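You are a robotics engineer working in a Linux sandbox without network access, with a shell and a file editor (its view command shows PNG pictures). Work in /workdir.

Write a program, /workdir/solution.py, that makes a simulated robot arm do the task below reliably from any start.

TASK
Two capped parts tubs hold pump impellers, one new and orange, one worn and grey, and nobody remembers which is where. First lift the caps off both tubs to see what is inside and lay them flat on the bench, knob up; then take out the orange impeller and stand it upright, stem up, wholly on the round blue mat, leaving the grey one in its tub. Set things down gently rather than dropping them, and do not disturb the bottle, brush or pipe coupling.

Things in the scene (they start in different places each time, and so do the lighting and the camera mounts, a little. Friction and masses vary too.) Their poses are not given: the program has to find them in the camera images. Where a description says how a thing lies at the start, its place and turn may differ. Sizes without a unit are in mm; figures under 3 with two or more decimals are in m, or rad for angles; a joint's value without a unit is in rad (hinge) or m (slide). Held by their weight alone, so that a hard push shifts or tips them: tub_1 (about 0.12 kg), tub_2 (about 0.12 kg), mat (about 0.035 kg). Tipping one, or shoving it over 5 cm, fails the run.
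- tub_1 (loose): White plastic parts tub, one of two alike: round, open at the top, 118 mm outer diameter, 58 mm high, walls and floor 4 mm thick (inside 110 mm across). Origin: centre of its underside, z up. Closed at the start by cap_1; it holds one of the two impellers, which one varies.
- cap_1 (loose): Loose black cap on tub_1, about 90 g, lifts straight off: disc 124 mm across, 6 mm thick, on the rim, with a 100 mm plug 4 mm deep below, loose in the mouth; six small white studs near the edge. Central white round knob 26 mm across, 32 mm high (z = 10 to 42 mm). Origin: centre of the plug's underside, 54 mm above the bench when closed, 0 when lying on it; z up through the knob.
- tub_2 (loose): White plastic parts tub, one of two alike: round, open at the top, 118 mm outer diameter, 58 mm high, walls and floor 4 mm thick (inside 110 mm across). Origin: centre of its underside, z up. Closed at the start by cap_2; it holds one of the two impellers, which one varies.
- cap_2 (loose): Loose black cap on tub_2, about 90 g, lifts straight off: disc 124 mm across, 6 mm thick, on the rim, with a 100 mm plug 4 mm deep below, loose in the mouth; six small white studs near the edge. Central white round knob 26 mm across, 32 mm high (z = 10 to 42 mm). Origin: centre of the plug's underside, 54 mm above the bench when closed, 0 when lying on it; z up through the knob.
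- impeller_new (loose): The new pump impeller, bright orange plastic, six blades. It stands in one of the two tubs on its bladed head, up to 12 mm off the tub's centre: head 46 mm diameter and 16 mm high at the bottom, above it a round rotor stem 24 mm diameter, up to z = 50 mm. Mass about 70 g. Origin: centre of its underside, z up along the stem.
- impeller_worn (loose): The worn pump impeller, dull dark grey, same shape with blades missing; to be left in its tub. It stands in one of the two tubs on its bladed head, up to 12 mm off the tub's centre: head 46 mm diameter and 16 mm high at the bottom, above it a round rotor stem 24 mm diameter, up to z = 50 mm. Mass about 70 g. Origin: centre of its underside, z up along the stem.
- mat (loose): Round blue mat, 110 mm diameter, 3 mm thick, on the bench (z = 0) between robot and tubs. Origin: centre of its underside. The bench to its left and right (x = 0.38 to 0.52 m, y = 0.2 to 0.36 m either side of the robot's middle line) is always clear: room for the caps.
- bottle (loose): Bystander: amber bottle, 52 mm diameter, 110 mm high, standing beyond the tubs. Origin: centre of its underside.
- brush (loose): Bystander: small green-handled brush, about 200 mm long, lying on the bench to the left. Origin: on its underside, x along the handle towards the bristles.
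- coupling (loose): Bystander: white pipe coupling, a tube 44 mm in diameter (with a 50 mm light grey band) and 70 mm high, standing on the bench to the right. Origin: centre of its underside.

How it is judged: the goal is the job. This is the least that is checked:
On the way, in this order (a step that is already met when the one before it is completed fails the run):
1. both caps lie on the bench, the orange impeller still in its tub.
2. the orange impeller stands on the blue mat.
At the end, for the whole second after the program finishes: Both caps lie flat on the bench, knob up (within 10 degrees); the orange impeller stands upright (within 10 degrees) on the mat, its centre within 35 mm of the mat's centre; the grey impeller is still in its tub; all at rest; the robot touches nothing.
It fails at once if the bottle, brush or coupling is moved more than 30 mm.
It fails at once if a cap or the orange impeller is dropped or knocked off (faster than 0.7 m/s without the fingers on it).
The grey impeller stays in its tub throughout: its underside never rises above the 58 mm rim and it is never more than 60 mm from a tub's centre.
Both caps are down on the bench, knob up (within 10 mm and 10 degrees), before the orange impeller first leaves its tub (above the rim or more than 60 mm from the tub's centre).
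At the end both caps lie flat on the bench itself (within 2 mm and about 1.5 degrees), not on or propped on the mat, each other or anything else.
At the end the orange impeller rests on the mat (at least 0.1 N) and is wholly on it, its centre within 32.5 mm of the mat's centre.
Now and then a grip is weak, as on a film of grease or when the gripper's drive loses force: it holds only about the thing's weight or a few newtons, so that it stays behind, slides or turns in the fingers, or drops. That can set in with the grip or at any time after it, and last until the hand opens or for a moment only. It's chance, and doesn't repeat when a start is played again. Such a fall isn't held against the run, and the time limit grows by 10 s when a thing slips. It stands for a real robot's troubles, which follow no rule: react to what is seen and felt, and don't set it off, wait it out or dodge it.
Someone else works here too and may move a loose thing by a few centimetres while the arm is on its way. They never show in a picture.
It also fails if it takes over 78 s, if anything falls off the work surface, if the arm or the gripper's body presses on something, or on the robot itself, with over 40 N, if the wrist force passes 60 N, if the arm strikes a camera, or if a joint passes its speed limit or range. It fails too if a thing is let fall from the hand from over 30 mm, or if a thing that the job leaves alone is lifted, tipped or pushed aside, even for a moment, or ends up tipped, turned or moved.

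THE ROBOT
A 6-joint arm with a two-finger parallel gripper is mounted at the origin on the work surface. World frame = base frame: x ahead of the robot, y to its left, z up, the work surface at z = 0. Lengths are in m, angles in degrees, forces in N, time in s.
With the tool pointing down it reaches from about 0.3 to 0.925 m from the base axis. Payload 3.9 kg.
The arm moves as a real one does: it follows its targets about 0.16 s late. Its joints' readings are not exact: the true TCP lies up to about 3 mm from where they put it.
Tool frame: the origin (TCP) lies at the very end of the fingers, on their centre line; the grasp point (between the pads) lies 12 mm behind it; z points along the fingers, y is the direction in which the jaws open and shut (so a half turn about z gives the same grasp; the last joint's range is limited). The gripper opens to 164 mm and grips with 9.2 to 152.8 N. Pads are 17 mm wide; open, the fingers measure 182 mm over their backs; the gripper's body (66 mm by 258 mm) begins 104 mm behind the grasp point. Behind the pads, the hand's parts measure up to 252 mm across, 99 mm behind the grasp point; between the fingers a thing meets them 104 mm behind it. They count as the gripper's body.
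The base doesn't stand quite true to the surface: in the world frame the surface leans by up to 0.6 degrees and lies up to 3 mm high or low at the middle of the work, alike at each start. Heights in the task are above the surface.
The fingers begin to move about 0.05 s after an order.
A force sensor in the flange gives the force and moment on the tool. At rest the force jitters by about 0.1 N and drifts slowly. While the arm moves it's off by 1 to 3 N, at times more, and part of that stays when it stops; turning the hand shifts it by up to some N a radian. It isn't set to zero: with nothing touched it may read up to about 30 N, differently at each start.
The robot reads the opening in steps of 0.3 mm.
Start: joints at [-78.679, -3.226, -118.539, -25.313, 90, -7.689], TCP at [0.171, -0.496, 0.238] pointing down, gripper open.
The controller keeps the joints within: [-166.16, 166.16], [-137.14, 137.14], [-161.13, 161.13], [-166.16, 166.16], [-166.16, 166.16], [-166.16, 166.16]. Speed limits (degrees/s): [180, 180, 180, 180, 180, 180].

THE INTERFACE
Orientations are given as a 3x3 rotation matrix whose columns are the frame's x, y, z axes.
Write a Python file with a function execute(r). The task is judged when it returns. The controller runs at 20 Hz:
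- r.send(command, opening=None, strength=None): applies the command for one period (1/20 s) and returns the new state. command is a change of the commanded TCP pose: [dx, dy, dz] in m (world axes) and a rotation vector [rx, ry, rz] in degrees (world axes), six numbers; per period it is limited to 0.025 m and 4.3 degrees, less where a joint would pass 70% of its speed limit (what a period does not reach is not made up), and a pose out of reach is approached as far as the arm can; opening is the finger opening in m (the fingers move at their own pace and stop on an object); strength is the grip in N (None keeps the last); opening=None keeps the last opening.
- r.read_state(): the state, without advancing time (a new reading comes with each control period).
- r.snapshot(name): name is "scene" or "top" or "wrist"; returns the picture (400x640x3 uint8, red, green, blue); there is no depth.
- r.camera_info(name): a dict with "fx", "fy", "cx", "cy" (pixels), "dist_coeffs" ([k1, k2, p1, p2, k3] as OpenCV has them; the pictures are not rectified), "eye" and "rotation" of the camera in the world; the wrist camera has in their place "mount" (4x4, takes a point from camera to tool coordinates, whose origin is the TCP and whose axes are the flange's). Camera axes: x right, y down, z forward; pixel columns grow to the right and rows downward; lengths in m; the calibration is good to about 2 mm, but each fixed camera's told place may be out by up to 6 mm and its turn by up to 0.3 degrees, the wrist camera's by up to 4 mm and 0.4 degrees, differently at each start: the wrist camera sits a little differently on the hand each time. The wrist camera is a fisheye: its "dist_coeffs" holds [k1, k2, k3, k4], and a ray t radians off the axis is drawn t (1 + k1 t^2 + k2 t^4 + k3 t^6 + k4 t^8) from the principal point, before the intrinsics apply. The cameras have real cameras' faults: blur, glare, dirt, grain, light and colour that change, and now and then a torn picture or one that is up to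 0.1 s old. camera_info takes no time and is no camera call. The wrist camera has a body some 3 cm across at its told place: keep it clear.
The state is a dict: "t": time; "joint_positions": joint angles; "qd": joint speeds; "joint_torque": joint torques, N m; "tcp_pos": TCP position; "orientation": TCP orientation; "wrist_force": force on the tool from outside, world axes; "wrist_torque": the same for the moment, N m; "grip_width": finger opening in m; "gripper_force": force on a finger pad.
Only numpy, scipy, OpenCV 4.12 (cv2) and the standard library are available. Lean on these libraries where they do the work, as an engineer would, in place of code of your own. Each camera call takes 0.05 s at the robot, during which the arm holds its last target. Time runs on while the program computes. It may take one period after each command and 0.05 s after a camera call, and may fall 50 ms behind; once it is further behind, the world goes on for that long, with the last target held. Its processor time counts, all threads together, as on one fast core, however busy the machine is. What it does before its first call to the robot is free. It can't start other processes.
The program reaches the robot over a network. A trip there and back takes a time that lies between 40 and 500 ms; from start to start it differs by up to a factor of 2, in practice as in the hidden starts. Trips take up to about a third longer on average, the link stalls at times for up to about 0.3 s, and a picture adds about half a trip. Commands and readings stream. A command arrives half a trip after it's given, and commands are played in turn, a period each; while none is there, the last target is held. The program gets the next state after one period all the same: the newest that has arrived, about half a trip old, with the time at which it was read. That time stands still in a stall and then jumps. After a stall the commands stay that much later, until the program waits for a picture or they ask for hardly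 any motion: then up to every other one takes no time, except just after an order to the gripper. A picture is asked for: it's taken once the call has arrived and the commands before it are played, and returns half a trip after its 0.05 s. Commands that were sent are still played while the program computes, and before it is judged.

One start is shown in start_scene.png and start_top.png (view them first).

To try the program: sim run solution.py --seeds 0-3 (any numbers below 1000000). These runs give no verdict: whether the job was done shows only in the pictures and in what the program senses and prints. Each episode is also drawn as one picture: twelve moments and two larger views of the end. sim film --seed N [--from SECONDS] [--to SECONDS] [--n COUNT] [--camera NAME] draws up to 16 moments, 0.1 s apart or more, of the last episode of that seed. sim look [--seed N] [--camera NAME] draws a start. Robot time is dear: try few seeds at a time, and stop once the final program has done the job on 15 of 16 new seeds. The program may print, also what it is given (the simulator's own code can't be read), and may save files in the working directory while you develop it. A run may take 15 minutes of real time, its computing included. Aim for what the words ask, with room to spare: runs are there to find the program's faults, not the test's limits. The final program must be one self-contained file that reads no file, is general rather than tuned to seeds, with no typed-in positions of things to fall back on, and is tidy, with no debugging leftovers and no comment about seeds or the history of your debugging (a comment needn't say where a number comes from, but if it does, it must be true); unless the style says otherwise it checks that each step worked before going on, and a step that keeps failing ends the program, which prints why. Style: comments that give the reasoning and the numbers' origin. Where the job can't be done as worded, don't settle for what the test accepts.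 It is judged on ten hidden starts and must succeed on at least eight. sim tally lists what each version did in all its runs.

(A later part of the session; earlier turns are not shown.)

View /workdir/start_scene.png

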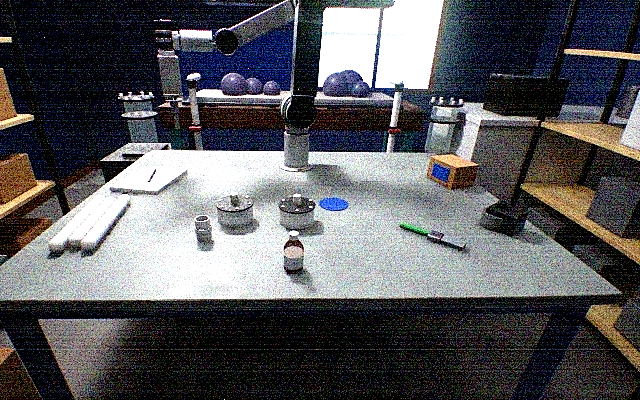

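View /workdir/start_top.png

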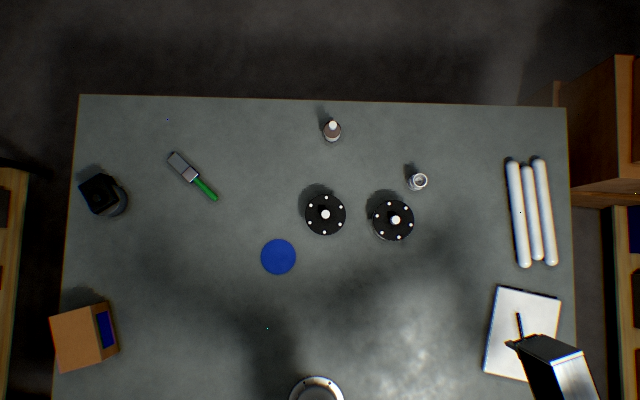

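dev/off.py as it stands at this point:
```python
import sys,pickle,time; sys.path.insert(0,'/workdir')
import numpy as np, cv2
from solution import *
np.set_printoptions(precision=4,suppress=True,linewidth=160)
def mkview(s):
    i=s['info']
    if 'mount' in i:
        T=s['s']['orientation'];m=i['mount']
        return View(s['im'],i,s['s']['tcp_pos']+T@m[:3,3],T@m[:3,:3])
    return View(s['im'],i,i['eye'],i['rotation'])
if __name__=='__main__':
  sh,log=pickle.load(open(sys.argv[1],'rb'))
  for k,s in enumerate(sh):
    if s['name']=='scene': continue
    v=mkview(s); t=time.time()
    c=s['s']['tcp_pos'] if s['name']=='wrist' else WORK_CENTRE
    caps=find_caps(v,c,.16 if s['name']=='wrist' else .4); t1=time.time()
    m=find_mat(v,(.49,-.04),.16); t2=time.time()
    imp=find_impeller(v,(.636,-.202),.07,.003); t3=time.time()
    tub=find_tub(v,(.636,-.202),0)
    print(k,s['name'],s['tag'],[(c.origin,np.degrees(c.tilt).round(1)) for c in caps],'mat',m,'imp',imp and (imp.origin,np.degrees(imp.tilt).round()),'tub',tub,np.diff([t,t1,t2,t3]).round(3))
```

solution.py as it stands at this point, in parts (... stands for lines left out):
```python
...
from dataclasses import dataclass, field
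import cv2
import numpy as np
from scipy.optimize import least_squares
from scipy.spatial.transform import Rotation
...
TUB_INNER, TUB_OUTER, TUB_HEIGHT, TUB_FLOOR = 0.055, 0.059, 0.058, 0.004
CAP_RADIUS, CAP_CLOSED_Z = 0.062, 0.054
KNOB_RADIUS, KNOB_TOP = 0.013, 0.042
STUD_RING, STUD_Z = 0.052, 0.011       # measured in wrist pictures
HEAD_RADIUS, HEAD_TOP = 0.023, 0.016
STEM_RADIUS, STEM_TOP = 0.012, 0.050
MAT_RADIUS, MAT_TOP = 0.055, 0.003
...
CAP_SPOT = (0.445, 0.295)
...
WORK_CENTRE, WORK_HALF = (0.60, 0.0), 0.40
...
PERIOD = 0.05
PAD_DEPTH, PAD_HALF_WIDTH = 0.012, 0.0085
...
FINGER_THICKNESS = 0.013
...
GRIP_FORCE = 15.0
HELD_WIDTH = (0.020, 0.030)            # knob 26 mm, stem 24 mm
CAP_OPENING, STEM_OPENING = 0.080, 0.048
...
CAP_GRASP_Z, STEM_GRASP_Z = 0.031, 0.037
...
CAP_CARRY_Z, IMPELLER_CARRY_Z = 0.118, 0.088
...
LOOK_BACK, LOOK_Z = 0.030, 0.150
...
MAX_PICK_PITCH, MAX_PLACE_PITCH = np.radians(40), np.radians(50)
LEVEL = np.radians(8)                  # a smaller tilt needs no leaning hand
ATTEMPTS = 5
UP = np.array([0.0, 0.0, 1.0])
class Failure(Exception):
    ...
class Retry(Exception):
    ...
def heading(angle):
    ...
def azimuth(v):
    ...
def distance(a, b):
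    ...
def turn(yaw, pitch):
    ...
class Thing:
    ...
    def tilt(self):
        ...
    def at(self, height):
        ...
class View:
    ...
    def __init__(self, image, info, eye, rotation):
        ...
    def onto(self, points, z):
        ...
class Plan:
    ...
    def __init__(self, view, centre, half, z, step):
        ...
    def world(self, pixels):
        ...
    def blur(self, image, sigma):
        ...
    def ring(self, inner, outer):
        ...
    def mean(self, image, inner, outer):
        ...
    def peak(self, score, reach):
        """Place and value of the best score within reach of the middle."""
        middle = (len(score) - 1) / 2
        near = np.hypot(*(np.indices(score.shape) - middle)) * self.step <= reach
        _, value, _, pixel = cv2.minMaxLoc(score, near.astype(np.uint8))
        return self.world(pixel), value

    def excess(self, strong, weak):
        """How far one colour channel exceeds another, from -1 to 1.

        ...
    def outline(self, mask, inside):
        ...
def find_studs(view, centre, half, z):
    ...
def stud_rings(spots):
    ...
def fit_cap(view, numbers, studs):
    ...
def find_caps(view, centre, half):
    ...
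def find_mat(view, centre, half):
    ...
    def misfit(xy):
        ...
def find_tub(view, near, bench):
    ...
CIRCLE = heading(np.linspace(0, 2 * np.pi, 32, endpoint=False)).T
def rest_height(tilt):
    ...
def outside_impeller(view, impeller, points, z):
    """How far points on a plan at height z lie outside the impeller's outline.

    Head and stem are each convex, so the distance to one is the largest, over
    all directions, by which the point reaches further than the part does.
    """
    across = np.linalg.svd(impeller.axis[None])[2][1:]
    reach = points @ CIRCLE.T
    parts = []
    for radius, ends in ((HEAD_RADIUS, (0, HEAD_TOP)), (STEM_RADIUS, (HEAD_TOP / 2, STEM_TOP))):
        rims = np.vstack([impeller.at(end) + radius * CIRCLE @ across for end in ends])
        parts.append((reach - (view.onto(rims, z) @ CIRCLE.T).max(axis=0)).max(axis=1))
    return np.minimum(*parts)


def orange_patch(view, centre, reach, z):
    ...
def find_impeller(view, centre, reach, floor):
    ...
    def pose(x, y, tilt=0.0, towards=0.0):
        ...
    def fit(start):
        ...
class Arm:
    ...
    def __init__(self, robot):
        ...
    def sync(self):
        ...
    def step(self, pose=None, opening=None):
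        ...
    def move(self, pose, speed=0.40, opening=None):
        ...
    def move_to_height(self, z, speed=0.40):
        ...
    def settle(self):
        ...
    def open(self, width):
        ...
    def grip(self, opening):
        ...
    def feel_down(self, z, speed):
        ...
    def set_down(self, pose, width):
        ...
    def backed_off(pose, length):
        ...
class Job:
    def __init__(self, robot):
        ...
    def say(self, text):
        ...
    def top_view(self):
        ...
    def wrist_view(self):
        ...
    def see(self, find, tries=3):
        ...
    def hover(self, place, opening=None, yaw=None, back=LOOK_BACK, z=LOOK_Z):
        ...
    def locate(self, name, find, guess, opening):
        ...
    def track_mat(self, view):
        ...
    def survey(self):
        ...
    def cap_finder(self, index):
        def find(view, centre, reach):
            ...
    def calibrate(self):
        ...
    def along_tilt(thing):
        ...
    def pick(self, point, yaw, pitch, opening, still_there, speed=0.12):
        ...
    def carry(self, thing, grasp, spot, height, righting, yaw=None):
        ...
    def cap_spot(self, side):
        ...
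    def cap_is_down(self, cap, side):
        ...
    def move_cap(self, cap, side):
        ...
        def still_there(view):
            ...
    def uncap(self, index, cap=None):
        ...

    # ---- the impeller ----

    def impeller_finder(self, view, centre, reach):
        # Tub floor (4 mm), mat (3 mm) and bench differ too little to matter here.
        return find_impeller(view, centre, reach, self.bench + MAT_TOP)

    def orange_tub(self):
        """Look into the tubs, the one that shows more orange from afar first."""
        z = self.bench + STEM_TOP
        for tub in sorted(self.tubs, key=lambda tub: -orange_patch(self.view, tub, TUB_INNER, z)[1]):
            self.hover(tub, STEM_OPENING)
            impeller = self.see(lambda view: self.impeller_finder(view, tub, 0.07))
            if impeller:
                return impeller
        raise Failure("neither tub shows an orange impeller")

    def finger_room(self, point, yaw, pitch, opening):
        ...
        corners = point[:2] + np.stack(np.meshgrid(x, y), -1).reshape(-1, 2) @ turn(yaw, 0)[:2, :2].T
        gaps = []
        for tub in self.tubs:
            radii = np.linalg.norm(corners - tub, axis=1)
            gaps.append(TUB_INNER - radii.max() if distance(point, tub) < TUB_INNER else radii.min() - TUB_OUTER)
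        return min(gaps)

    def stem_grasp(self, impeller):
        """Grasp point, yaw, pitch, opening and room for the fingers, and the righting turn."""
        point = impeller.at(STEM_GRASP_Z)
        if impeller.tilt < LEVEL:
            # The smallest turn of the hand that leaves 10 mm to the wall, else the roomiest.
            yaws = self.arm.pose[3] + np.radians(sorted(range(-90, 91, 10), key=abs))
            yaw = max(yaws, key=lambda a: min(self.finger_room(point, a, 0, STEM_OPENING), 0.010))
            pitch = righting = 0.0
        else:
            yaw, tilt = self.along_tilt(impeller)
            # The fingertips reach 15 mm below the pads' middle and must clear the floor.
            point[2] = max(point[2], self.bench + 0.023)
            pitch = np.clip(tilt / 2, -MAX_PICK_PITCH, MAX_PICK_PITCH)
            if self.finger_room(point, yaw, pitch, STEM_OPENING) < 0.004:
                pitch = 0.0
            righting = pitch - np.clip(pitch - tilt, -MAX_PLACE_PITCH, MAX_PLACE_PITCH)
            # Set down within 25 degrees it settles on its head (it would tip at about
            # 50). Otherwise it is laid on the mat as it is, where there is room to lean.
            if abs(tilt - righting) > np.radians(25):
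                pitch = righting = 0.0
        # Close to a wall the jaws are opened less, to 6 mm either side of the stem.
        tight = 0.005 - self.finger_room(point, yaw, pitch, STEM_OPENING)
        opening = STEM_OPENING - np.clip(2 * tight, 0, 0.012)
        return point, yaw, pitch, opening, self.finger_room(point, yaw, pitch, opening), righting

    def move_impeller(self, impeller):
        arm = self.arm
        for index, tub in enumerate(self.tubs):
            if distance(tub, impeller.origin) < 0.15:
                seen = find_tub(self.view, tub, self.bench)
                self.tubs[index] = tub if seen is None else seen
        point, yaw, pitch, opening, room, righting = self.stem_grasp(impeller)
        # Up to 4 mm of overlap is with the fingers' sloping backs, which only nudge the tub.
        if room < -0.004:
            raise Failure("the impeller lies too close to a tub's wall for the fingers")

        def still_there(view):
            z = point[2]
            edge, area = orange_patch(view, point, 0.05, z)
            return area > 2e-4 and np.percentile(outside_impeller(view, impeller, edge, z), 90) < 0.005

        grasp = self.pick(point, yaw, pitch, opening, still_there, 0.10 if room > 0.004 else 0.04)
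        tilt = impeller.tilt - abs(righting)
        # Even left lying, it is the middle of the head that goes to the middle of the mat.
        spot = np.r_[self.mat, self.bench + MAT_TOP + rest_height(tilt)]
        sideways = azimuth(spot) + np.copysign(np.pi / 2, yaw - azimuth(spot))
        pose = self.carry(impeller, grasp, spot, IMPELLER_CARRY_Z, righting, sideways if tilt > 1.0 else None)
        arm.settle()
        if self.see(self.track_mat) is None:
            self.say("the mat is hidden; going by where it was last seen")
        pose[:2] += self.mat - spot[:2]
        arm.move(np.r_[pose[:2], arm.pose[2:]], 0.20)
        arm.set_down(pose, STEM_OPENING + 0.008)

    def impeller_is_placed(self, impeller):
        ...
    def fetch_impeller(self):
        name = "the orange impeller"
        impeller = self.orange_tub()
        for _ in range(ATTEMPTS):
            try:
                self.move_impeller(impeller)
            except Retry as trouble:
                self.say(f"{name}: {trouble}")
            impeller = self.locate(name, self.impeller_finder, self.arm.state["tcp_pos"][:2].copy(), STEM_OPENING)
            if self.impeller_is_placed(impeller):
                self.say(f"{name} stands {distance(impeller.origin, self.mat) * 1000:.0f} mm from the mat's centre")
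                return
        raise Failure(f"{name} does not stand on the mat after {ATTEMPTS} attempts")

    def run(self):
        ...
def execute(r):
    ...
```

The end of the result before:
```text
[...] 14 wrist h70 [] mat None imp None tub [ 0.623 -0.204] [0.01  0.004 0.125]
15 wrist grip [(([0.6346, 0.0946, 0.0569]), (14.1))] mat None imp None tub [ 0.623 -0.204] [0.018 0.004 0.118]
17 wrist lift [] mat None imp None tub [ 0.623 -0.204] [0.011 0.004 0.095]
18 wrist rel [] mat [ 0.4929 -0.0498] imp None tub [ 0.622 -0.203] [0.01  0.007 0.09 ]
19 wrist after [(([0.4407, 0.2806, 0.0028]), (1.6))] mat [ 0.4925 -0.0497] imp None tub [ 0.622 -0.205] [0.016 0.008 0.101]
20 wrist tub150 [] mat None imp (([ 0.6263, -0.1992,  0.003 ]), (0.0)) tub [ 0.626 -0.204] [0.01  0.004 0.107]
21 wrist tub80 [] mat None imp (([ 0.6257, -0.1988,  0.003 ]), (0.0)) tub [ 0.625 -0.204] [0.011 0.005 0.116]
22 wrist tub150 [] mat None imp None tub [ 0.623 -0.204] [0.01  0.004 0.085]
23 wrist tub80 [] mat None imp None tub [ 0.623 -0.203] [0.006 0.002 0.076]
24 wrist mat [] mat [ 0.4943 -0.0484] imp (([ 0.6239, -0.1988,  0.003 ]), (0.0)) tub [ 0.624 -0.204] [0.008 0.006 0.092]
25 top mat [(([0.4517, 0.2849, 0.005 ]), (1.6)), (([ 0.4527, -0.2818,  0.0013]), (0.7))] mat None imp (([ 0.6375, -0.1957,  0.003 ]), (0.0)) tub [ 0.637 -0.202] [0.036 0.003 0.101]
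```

```bash
cd /workdir; cat > dev/ov.py <<'E'
from off import *
def proj(v,P):
    p=(np.array(P,float).reshape(-1,3)-v.eye)@v.rotation
    if v.lens is cv2: return cv2.projectPoints(p,np.zeros(3),np.zeros(3),v.K,v.dist)[0].reshape(-1,2)
    return cv2.fisheye.distortPoints((p[:,:2]/p[:,2:]).reshape(-1,1,2),v.K,v.dist).reshape(-1,2)
def zoom(v,c,pts,Z=6,h=45):
    x,y=proj(v,c)[0].astype(int); x=np.clip(x,h,640-h);y=np.clip(y,h,400-h)
    im=cv2.resize(v.image[y-h:y+h,x-h:x+h,::-1],None,fx=Z,fy=Z,interpolation=cv2.INTER_CUBIC)
    for u in proj(v,pts): cv2.circle(im,tuple(((u-[x-h,y-h]+.5)*Z).astype(int).tolist()),2,(0,255,0),-1)
    return im
def model(imp):
    ac=np.linalg.svd(imp.axis[None])[2][1:]
    return np.vstack([imp.at(e)+r*CIRCLE@ac for r,e in((.023,0),(.023,.016),(.012,.05))])
if __name__=='__main__':
  sh,log=pickle.load(open('/workdir/dev/c0.pkl','rb'))
  a=[]
  for k in (20,21,24,10):
    v=mkview(sh[k]); imp=find_impeller(v,(.636,-.202),.07,.003); a.append(zoom(v,imp.at(.02),model(imp)))
    e,ar=orange_patch(v,(.636,-.202),.07,.019); print(outside_impeller(v,imp,e,.019).std(),outside_impeller(v,imp,e,.019).mean(),ar)
  for k in (24,20):
    v=mkview(sh[k]); s=sh[k]['s'];w=s['grip_width']/2
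    a.append(zoom(v,s['tcp_pos'],[s['tcp_pos']+s['orientation']@[x,y,0] for x in(-.0085,.0085) for y in (w,-w,w+.009,-w-.009)]))
  cv2.imwrite('/workdir/dev/m.png',np.vstack([np.hstack(a[:3]),np.hstack(a[3:])]))
E
python3 dev/ov.py
```

View /workdir/dev/m.png

```text
0.0007796455097093766 -0.00221532833979702 0.0014485
0.0011630304024824987 -0.0019192568295029785 0.0015335
0.001260246814215951 -0.002252272077386156 0.0017174999999999998
0.0014753156329140491 -0.0017295444507501223 0.0017074999999999998
```

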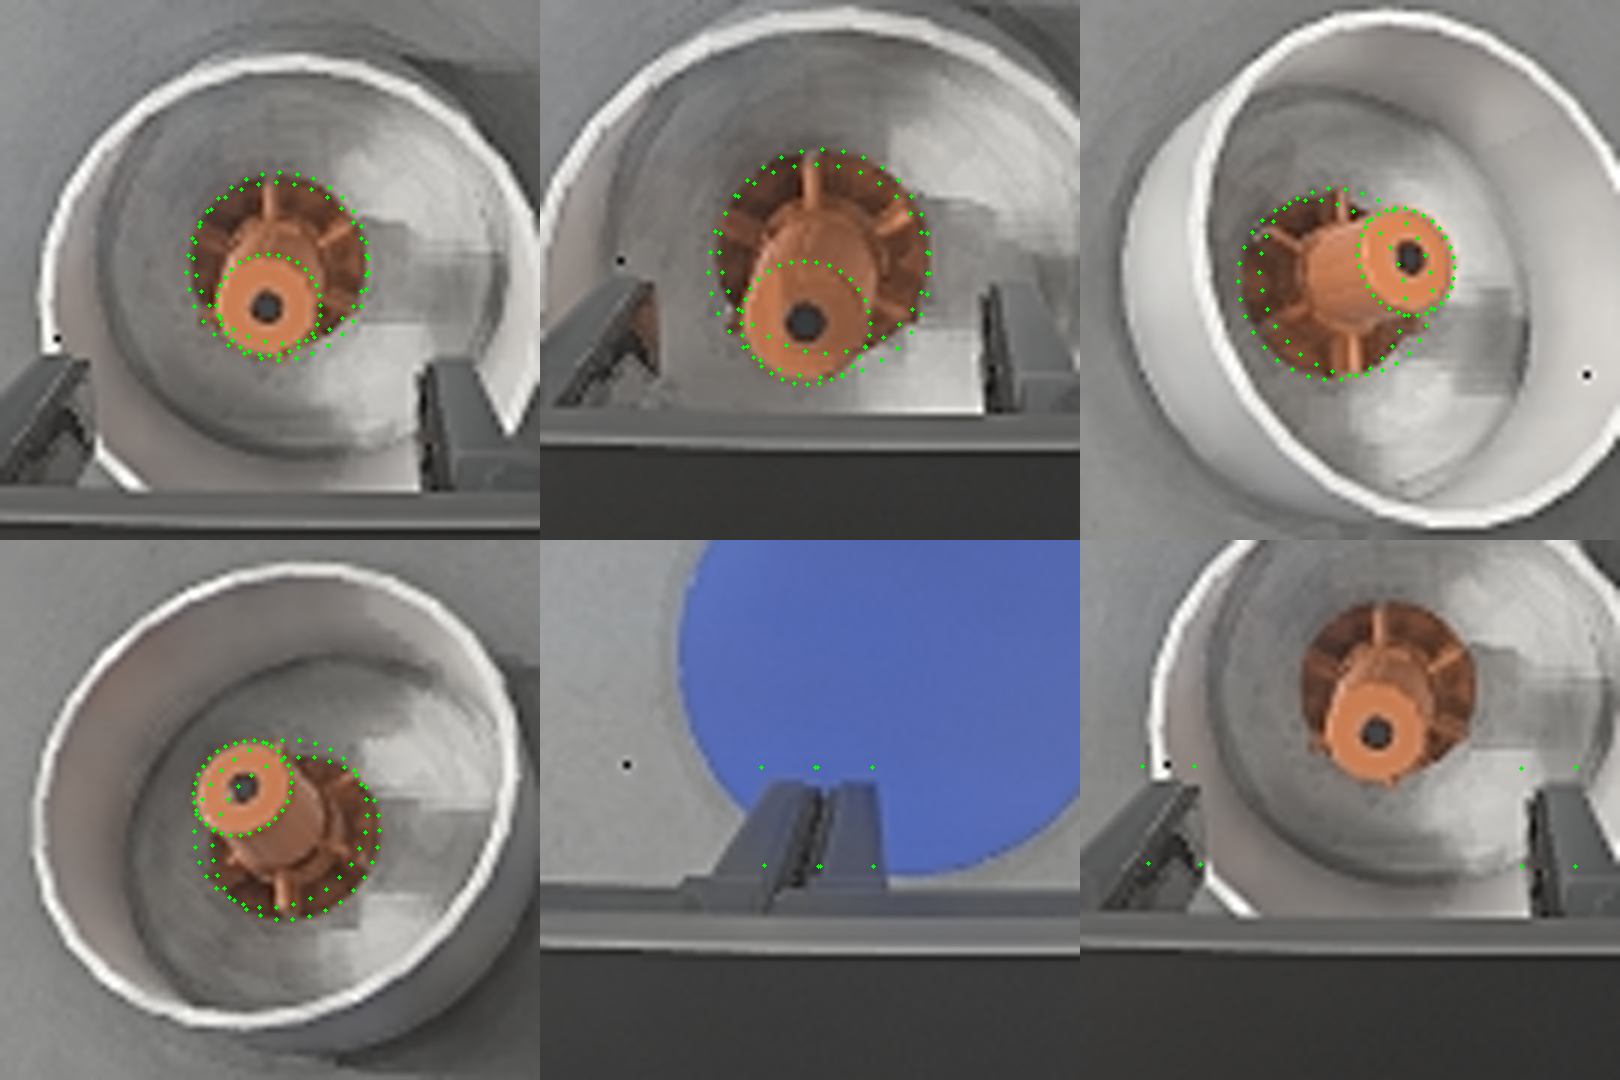

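```bash
cd /workdir; python3 - <<'E'
s=open('solution.py').read()
s=s.replace('''    for radius, ends in ((HEAD_RADIUS, (0, HEAD_TOP)), (STEM_RADIUS, (HEAD_TOP / 2, STEM_TOP))):
        rims = np.vstack([impeller.at(end) + radius * CIRCLE @ across for end in ends])
''','''    # At the head's top only the six blades reach the full radius; 3 mm less suits on average.
    head = ((HEAD_RADIUS, 0), (HEAD_RADIUS - 0.003, HEAD_TOP))
    stem = ((STEM_RADIUS, HEAD_TOP / 2), (STEM_RADIUS, STEM_TOP))
    for part in (head, stem):
        rims = np.vstack([impeller.at(height) + radius * CIRCLE @ across for radius, height in part])
''')
s=s.replace('''    return np.minimum(*parts)
''','''    # An outline traced on the outermost orange pixels lies about 1 mm inside the true one.
    return np.minimum(*parts) + 0.001
''')
s=s.replace('''        _, value, _, pixel = cv2.minMaxLoc(score, near.astype(np.uint8))
        return self.world(pixel), value
''','''        _, value, _, pixel = cv2.minMaxLoc(score, near.astype(np.uint8))
        # The centroid of the peak's top places it to a fraction of a pixel.
        patch = cv2.getRectSubPix(score, (5, 5), pixel)
        m = cv2.moments(np.clip(patch - np.median(patch), 0, None) + 1e-9)
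        return self.world(np.add(pixel, [m["m10"] / m["m00"] - 2, m["m01"] / m["m00"] - 2])), value
''')
s=s.replace("cv2.getRectSubPix(score,","cv2.getRectSubPix(score.astype(np.float32),")
open('solution.py','w').write(s)
E
python3 dev/ov.py; python3 dev/off.py dev/c0.pkl | sed 's/array//g;s/np.float64//g' | cut -c1-220 | grep -E "h200|after|tub1|h125"
cat > dev/rec.py <<'E'
import pickle,time,os,numpy as np
G={}
exec(compile(open('/workdir/solution.py').read(),'solution','exec'),globals())
np.set_printoptions(precision=4,suppress=True,linewidth=160)
class Proxy:
    def __init__(s,r): s.r=r;s.shots=[];s.log=[];s.job=None
    def send(s,c,o=None,f=None):
        st=s.r.send(c,o,f); s.log.append((st,s.job.arm.pose.copy(),s.job.arm.holding)); return st
    def read_state(s): return s.r.read_state()
    def camera_info(s,n): return s.r.camera_info(n)
    def snapshot(s,n):
        im=s.r.snapshot(n); st=s.r.read_state()
        s.shots.append(dict(tag='%.1f'%st['t'],name=n,im=im,info=s.r.camera_info(n),s=st,err=s.job.mount_error.copy())); return im
def trace(job):
    def wrap(o,n,f):
        g=getattr(o,n)
        def h(*a,**k):
            x=g(*a,**k); job.say('   '+n+' '+f(x,a)); return x
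        setattr(o,n,h)
    th=lambda t:'None' if t is None else f'{t.origin} tilt {np.degrees(t.tilt):.1f} az {np.degrees(azimuth(t.axis)):.0f}'
    wrap(job,'calibrate',lambda x,a:f'{th(x)} err {job.mount_error*1000} top {job.tubs}')
    wrap(job,'locate',lambda x,a:th(x))
    wrap(job,'orange_tub',lambda x,a:th(x))
    wrap(job,'stem_grasp',lambda x,a:f'{x[0]} {np.array(x[1:])}')
    wrap(job.arm,'feel_down',lambda x,a:f'{x} z-limit {(job.arm.pose[2]-a[0])*1000:.1f}') 
def execute(r):
    p=Proxy(r); job=p.job=Job(p); trace(job)
    if 'hook' in globals(): hook(job)
    try: job.run(); job.say('done')
    except Failure as e: job.say(f'STOPPED {e}')
    finally:
        os.makedirs('/workdir/dev/rec',exist_ok=True)
        n='/workdir/dev/rec/%d.pkl'%(int(time.time()*100)%10**8); pickle.dump((p.shots,p.log),open(n,'wb')); print(n,len(p.shots))
E
sim run dev/rec.py --seeds 1
```

```text
0.0005272876095955751 -0.00013592527542183143 0.0014485
0.0005965085486705423 -4.198360568757667e-05 0.0015335
0.0007721912616550483 -0.00048667445257075814 0.0017174999999999998
0.0006411847288536932 5.156941550163186e-05 0.0017074999999999998
2 wrist h200 [(([ 0.626 , -0.2048,  0.0544]), (1.5))] mat None imp None tub None [0.018 0.004 0.007]
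3 top h200 [(([0.6472, 0.0969, 0.0601]), (0.8))] mat [ 0.4891 -0.0379] imp None tub [ 0.6321 -0.1974] [0.025 0.007 0.007]
4 wrist h125 [(([ 0.6256, -0.205 ,  0.0548]), (2.9))] mat None imp None tub None [0.017 0.004 0.009]
10 wrist after [(([ 0.4419, -0.2818,  0.0012]), (1.6))] mat [ 0.4802 -0.0387] imp (([ 0.6278, -0.1985,  0.003 ]), (0.0)) tub [ 0.6266 -0.2051] [0.019 0.007 0.015]
11 wrist h200 [(([0.6359, 0.0938, 0.055 ]), (1.5))] mat None imp None tub [ 0.6231 -0.2039] [0.016 0.004 0.103]
12 top h200 [(([ 0.4528, -0.281 ,  0.0045]), (0.5))] mat [ 0.5055 -0.0473] imp (([ 0.6378, -0.1966,  0.003 ]), (0.0)) tub [ 0.6367 -0.2025] [0.028 0.007 0.013]
13 wrist h125 [(([0.6359, 0.0934, 0.054 ]), (1.6))] mat None imp None tub [ 0.6233 -0.2035] [0.019 0.004 0.094]
19 wrist after [(([0.4407, 0.2806, 0.0028]), (1.6))] mat [ 0.4925 -0.0497] imp None tub [ 0.6218 -0.2045] [0.018 0.006 0.093]
20 wrist tub150 [] mat None imp (([ 0.6249, -0.1987,  0.003 ]), (0.0)) tub [ 0.6256 -0.2044] [0.007 0.004 0.015]
22 wrist tub150 [] mat None imp None tub [ 0.6233 -0.204 ] [0.009 0.004 0.115]
seed 1: ran (45.35 s, 0.05 s of it while the program computed)
  peaks (forces smoothed over 0.04 s; joint_speed as a share of its limit): {'wrist_N': 19.18, 'joint_speed': 0.4}
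  printed:
      5.7 s     calibrate [ 0.6735 -0.0652  0.0551] tilt 1.6 az -33 err [0.9742 2.6385 1.1409] top [array([ 0.6721, -0.0559]), array([0.674 , 0.1872])]
     12.5 s     feel_down False z-limit -1.1
     13.2 s     feel_down True z-limit 12.7
     15.3 s     locate [ 0.4453 -0.2944  0.0016] tilt 1.8 az -62
     15.3 s  the right cap lies flat on the bench
     17.9 s     locate [0.6755 0.1768 0.0557] tilt 1.6 az -14
     20.9 s  the left cap: it slipped out of the fingers
     21.6 s     locate [0.6739 0.1769 0.0561] tilt 1.6 az -21
     28.1 s     feel_down False z-limit -1.1
     29.0 s     feel_down True z-limit 11.0
     31.1 s     locate [0.4444 0.2957 0.003 ] tilt 1.8 az -11
     31.1 s  the left cap lies flat on the bench
     33.4 s     orange_tub [ 0.6683 -0.0643  0.0041] tilt 0.0 az 0
     33.4 s     stem_grasp [ 0.6683 -0.0643  0.0411] [-0.0965  0.      0.048   0.0155  0.    ]
     40.5 s     feel_down False z-limit -1.1
     41.7 s     feel_down True z-limit 8.3
     43.8 s     locate [ 0.5118 -0.0093  0.0041] tilt 0.0 az 0
     43.8 s  the orange impeller stands 2 mm from the mat's centre
     43.8 s  done
    /workdir/dev/rec/21398652.pkl 14
seed 1 drawn, picture: /workdir/pics/film_3_1.png
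1 run
```

View /workdir/pics/film_3_1.png

```bash
cd /workdir; cat > dev/show.py <<'E'
import pickle,cv2,numpy as np,sys
sh,log=pickle.load(open(sys.argv[1],'rb'))
if len(sys.argv)>2:
    a,b=map(float,sys.argv[2:4])
    for s,p,h in log:
        if a<=s['t']<=b: print('%.2f w %.1f gf %.1f'%(s['t'],s['grip_width']*1e3,s['gripper_force']),s['wrist_force'].round(1),(s['tcp_pos']*1e3).round(1),(p[:3]*1e3).round(1),h)
else:
    a=[]
    for s in sh:
        im=s['im'][60:280,160:480,::-1].copy(); cv2.putText(im,s['tag'],(5,210),0,.6,(0,255,255),2); a.append(im)
    while len(a)%5: a.append(a[0]*0)
    cv2.imwrite('/workdir/dev/m.png',np.vstack([np.hstack(a[i:i+5]) for i in range(0,len(a),5)]))
E
python3 dev/show.py dev/rec/21398652.pkl; python3 dev/show.py dev/rec/21398652.pkl 19.3 21.2;  python3 dev/show.py dev/rec/21398652.pkl 11.4 13.6
```

View /workdir/dev/m.png

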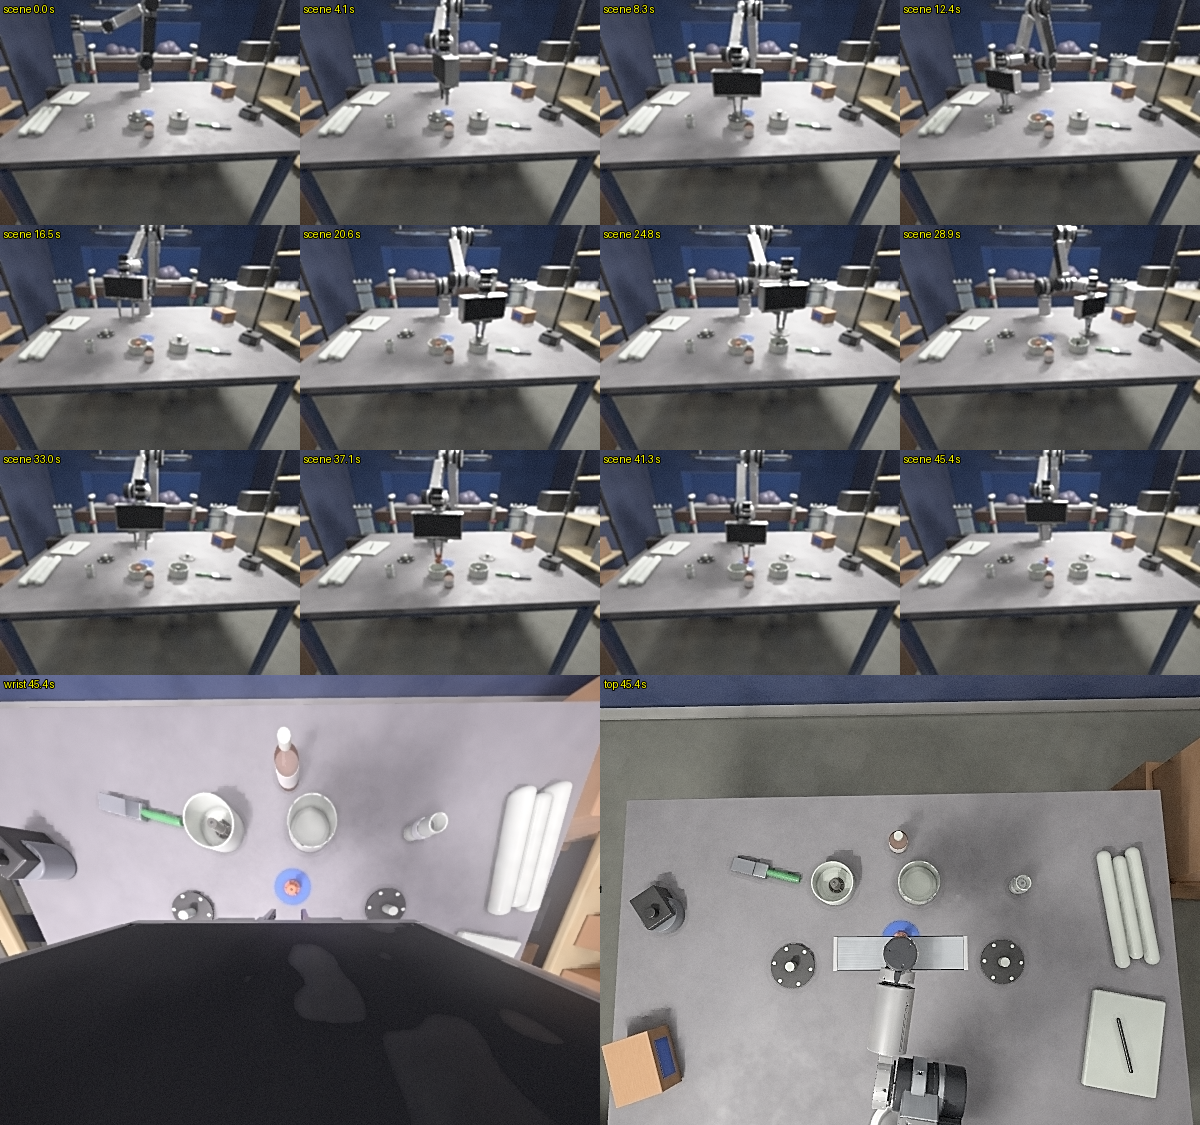

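```text
19.32 w 80.1 gf 0.0 [ 4.5 -9.2 -8.8] [676.2 176.4  79.1] [676.3 176.6  74.7] False
19.38 w 80.1 gf 0.0 [ 4.8 -8.7 -8.6] [676.2 176.4  76.8] [676.3 176.6  74.7] False
19.43 w 80.1 gf 0.0 [ 4.4 -8.7 -8.2] [676.3 176.4  75.9] [676.3 176.6  74.7] False
19.48 w 80.1 gf 0.0 [ 4.4 -9.3 -8.1] [676.4 176.4  75.5] [676.3 176.6  74.7] False
19.53 w 80.1 gf 0.0 [ 4.6 -9.1 -7.7] [676.5 176.4  75.4] [676.3 176.6  74.7] False
19.75 w 80.1 gf 0.0 [ 4.2 -9.  -7.7] [676.5 176.4  75.2] [676.3 176.6  74.7] False
19.80 w 80.1 gf 0.0 [ 4.4 -9.2 -7.6] [676.5 176.4  75.2] [676.3 176.6  74.7] False
19.86 w 79.4 gf 0.0 [ 4.3 -9.  -7.7] [676.5 176.4  75.1] [676.3 176.6  74.7] False
19.92 w 74.0 gf 0.0 [ 4.2 -9.  -7.6] [676.4 176.4  75.1] [676.3 176.6  74.7] False
19.96 w 68.6 gf 0.0 [ 4.1 -8.9 -7.6] [676.4 176.4  75.1] [676.3 176.6  74.7] False
20.01 w 61.6 gf 0.0 [ 4.3 -8.9 -7.8] [676.4 176.4  75. ] [676.3 176.6  74.7] False
20.06 w 54.2 gf 0.0 [ 4.  -8.8 -7.6] [676.4 176.4  75. ] [676.3 176.6  74.7] False
20.09 w 49.1 gf 0.0 [ 4.4 -9.  -7.9] [676.4 176.4  75. ] [676.3 176.6  74.7] False
20.15 w 40.5 gf 0.0 [ 4.1 -9.1 -7.9] [676.4 176.4  75. ] [676.3 176.6  74.7] False
20.22 w 30.6 gf 0.0 [ 4.2 -8.8 -7.7] [676.4 176.4  75. ] [676.3 176.6  74.7] False
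20.26 w 25.5 gf 15.1 [ 4.4 -9.5 -7.4] [676.4 176.4  75. ] [676.3 176.6  74.7] False
20.32 w 25.5 gf 15.0 [ 4.3 -9.1 -7.6] [676.4 176.4  75. ] [676.3 176.6  74.7] False
20.37 w 25.5 gf 15.0 [ 4.5 -9.3 -7.6] [676.4 176.4  75. ] [676.3 176.6  74.7] False
20.41 w 25.5 gf 15.0 [ 4.5 -9.2 -7.6] [676.4 176.4  75. ] [676.3 176.6  76.2] True
20.46 w 25.8 gf 6.6 [ 4.5 -9.  -7.8] [676.4 176.5  75. ] [676.3 176.6  80.7] True
20.51 w 25.8 gf 4.1 [ 4.6 -8.9 -8. ] [676.4 176.5  75. ] [676.3 176.6  87.8] True
20.56 w 25.8 gf 3.8 [ 4.4 -9.2 -8. ] [676.4 176.4  75. ] [676.3 176.6  96.6] True
20.61 w 25.8 gf 3.8 [ 4.5 -9.6 -9.4] [675.8 176.4  75.3] [676.3 176.6 106.4] True
20.66 w 25.8 gf 3.8 [  3.6  -9.7 -11.1] [674.9 176.2  77.1] [676.3 176.6 116.2] True
20.72 w 25.8 gf 3.8 [  4.3  -8.9 -10.2] [674.7 176.2  82.7] [676.3 176.6 125.1] True
20.74 w 25.8 gf 3.8 [  3.7  -8.9 -10.3] [674.9 176.2  86.2] [676.3 176.6 132.1] True
20.81 w 23.3 gf 0.0 [ 3.6 -9.2 -9. ] [675.4 176.3  97.2] [676.3 176.6 136.6] True
20.86 w 9.3 gf 0.0 [ 4.  -9.4 -8.3] [675.8 176.4 106.3] [676.3 176.6 138.1] True
20.90 w 3.8 gf 0.0 [  3.5 -10.8  -8.2] [676.1 176.4 113.7] [674.9 176.2 138.7] False
20.96 w 1.3 gf 0.0 [ 4.1 -8.8 -7.2] [676.4 176.4 123.2] [670.8 175.1 140.4] False
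21.00 w 0.6 gf 0.0 [ 4.4 -7.8 -6.2] [676.5 176.5 128.6] [664.9 173.6 142.7] False
21.07 w 4.5 gf 0.0 [ 5.2 -8.7 -6.4] [676.2 176.4 134.2] [658.3 171.8 145.4] False
21.11 w 9.6 gf 0.0 [ 5.8 -8.  -8. ] [675.3 176.2 136.5] [652.3 170.3 147.8] False
21.16 w 16.6 gf 0.0 [ 6.7 -7.7 -8.4] [673.  175.5 139. ] [648.2 169.2 149.4] False
11.43 w 25.8 gf 5.3 [  5.  -13.8  -8.3] [ 445.7 -296.    49.3] [ 445.4 -295.8   48.1] True
11.47 w 25.5 gf 15.0 [  5.4 -14.   -8.4] [ 445.7 -296.    49.1] [ 445.4 -295.8   48.1] True
11.53 w 25.5 gf 15.0 [  5.3 -13.9  -8.3] [ 445.7 -296.    49. ] [ 445.4 -295.8   47. ] True
11.58 w 25.5 gf 15.0 [  5.6 -13.8  -8.2] [ 445.7 -296.    48.9] [ 445.4 -295.8   45.9] True
11.62 w 25.5 gf 15.0 [  5.3 -13.9  -8.4] [ 445.7 -296.    48.8] [ 445.4 -295.8   44.8] True
11.68 w 25.5 gf 15.0 [  5.4 -14.1  -8. ] [ 445.7 -296.    48.6] [ 445.4 -295.8   43.7] True
11.72 w 25.5 gf 15.0 [  5.4 -14.4  -8. ] [ 445.7 -296.    48.3] [ 445.4 -295.8   42.6] True
11.78 w 25.5 gf 15.0 [  5.5 -13.8  -8.6] [ 445.6 -296.    47.2] [ 445.4 -295.8   41.5] True
11.82 w 25.5 gf 15.0 [  5.2 -13.8  -8.2] [ 445.6 -296.    46.4] [ 445.4 -295.8   40.4] True
11.88 w 25.5 gf 15.0 [  4.8 -14.   -8. ] [ 445.5 -296.    45.3] [ 445.4 -295.8   39.3] True
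11.93 w 25.5 gf 15.0 [  5.5 -14.2  -7.9] [ 445.5 -295.9   44. ] [ 445.4 -295.8   38.2] True
11.97 w 25.5 gf 15.0 [  5.3 -14.6  -8. ] [ 445.5 -295.9   43.1] [ 445.4 -295.8   37.1] True
12.03 w 25.5 gf 15.0 [  5.8 -14.3  -8.3] [ 445.5 -295.9   42. ] [ 445.4 -295.8   36. ] True
12.07 w 25.5 gf 15.0 [  5.6 -13.7  -8.7] [ 445.5 -295.9   40.9] [ 445.4 -295.8   34.9] True
12.12 w 25.5 gf 15.0 [  5.4 -13.6  -8.4] [ 445.5 -295.9   39.9] [ 445.4 -295.8   33.8] True
12.18 w 25.5 gf 15.0 [  5.2 -13.7  -8.2] [ 445.5 -295.9   38.5] [ 445.4 -295.8   32.7] True
12.23 w 25.5 gf 15.0 [  4.7 -13.1  -8. ] [ 445.5 -295.9   37.4] [ 445.4 -295.8   31.6] True
12.28 w 25.5 gf 15.0 [  5.1 -13.5  -8.3] [ 445.5 -295.9   36.5] [ 445.4 -295.8   30.5] True
12.32 w 25.5 gf 15.0 [  5.5 -14.   -8.2] [ 445.5 -295.9   35.4] [ 445.4 -295.8   29.4] True
12.37 w 25.5 gf 15.0 [  4.9 -14.   -8.4] [ 445.5 -295.9   34.4] [ 445.4 -295.8   28.3] True
12.43 w 25.5 gf 15.0 [  5.  -14.   -7.6] [ 445.5 -295.9   33.2] [ 445.4 -295.8   27.2] True
12.47 w 25.5 gf 15.0 [  4.9 -13.5  -7.5] [ 445.5 -295.9   32.2] [ 445.4 -295.8   26.1] True
12.53 w 25.5 gf 15.0 [  4.8 -13.6  -7.4] [ 445.5 -295.9   31. ] [ 445.4 -295.8   25. ] True
12.57 w 25.5 gf 15.0 [  5.2 -13.5  -7.5] [ 445.5 -295.9   30.1] [ 445.4 -295.8   24.6] True
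12.63 w 25.5 gf 15.0 [  4.9 -13.4  -7.3] [ 445.5 -295.9   28.6] [ 445.4 -295.8   24.2] True
12.68 w 25.5 gf 15.0 [  5.1 -13.2  -7.2] [ 445.5 -295.9   27.7] [ 445.4 -295.8   23.8] True
12.72 w 25.5 gf 15.0 [  4.7 -14.   -7.9] [ 445.5 -295.9   26.6] [ 445.4 -295.8   23.4] True
12.78 w 25.5 gf 15.0 [  4.7 -13.7  -8. ] [ 445.4 -295.9   25.8] [ 445.4 -295.8   23. ] True
12.83 w 25.5 gf 15.0 [  5.1 -13.7  -8.3] [ 445.4 -295.9   25.1] [ 445.4 -295.8   22.6] True
12.88 w 25.5 gf 15.0 [  4.4 -12.7  -1.5] [ 445.7 -296.1   24.9] [ 445.4 -295.8   22.2] True
12.93 w 25.5 gf 15.0 [  3.5 -12.    2.6] [ 446.  -296.4   24.8] [ 445.4 -295.8   24.9] True
12.98 w 25.5 gf 15.0 [  2.5 -11.5   6.9] [ 446.3 -296.7   24.8] [ 445.4 -295.8   24.9] True
13.03 w 25.5 gf 15.0 [  1.7 -10.7  10.6] [ 446.6 -296.9   24.8] [ 445.4 -295.8   24.9] True
13.07 w 25.5 gf 15.0 [  2.1 -10.9   7.7] [ 446.7 -297.    24.8] [ 445.4 -295.8   24.9] True
13.13 w 25.5 gf 15.0 [  6.4 -14.7  -1.7] [ 446.4 -296.8   24.9] [ 445.4 -295.8   24.9] True
13.18 w 25.5 gf 15.0 [  5.8 -14.4  -3.2] [ 446.2 -296.5   24.9] [ 445.4 -295.8   24.9] True
13.22 w 25.5 gf 15.0 [  5.8 -14.6  -4.1] [ 445.9 -296.3   24.9] [ 445.4 -295.8   24.9] False
13.28 w 25.5 gf 15.0 [  5.8 -14.3  -4.2] [ 445.8 -296.2   24.9] [ 445.4 -295.8   24.9] False
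13.32 w 25.5 gf 15.0 [  6.  -14.1  -4.6] [ 445.6 -296.1   24.9] [ 445.4 -295.8   24.9] False
13.37 w 27.4 gf 0.0 [  5.2 -13.4  -7.5] [ 445.5 -295.9   24.8] [ 445.4 -295.8   24.9] False
13.43 w 33.8 gf 0.0 [  5.3 -13.9  -7.8] [ 445.3 -295.8   24.6] [ 445.4 -295.8   24.9] False
13.48 w 41.8 gf 0.0 [  5.2 -14.   -7.4] [ 445.3 -295.8   24.7] [ 445.4 -295.8   24.9] False
13.53 w 47.9 gf 0.0 [  5.4 -13.7  -7.7] [ 445.3 -295.8   24.8] [ 445.4 -295.8   24.9] False
13.57 w 54.9 gf 0.0 [  5.2 -13.8  -7.4] [ 445.3 -295.8   24.8] [ 445.4 -295.8   24.9] False
```

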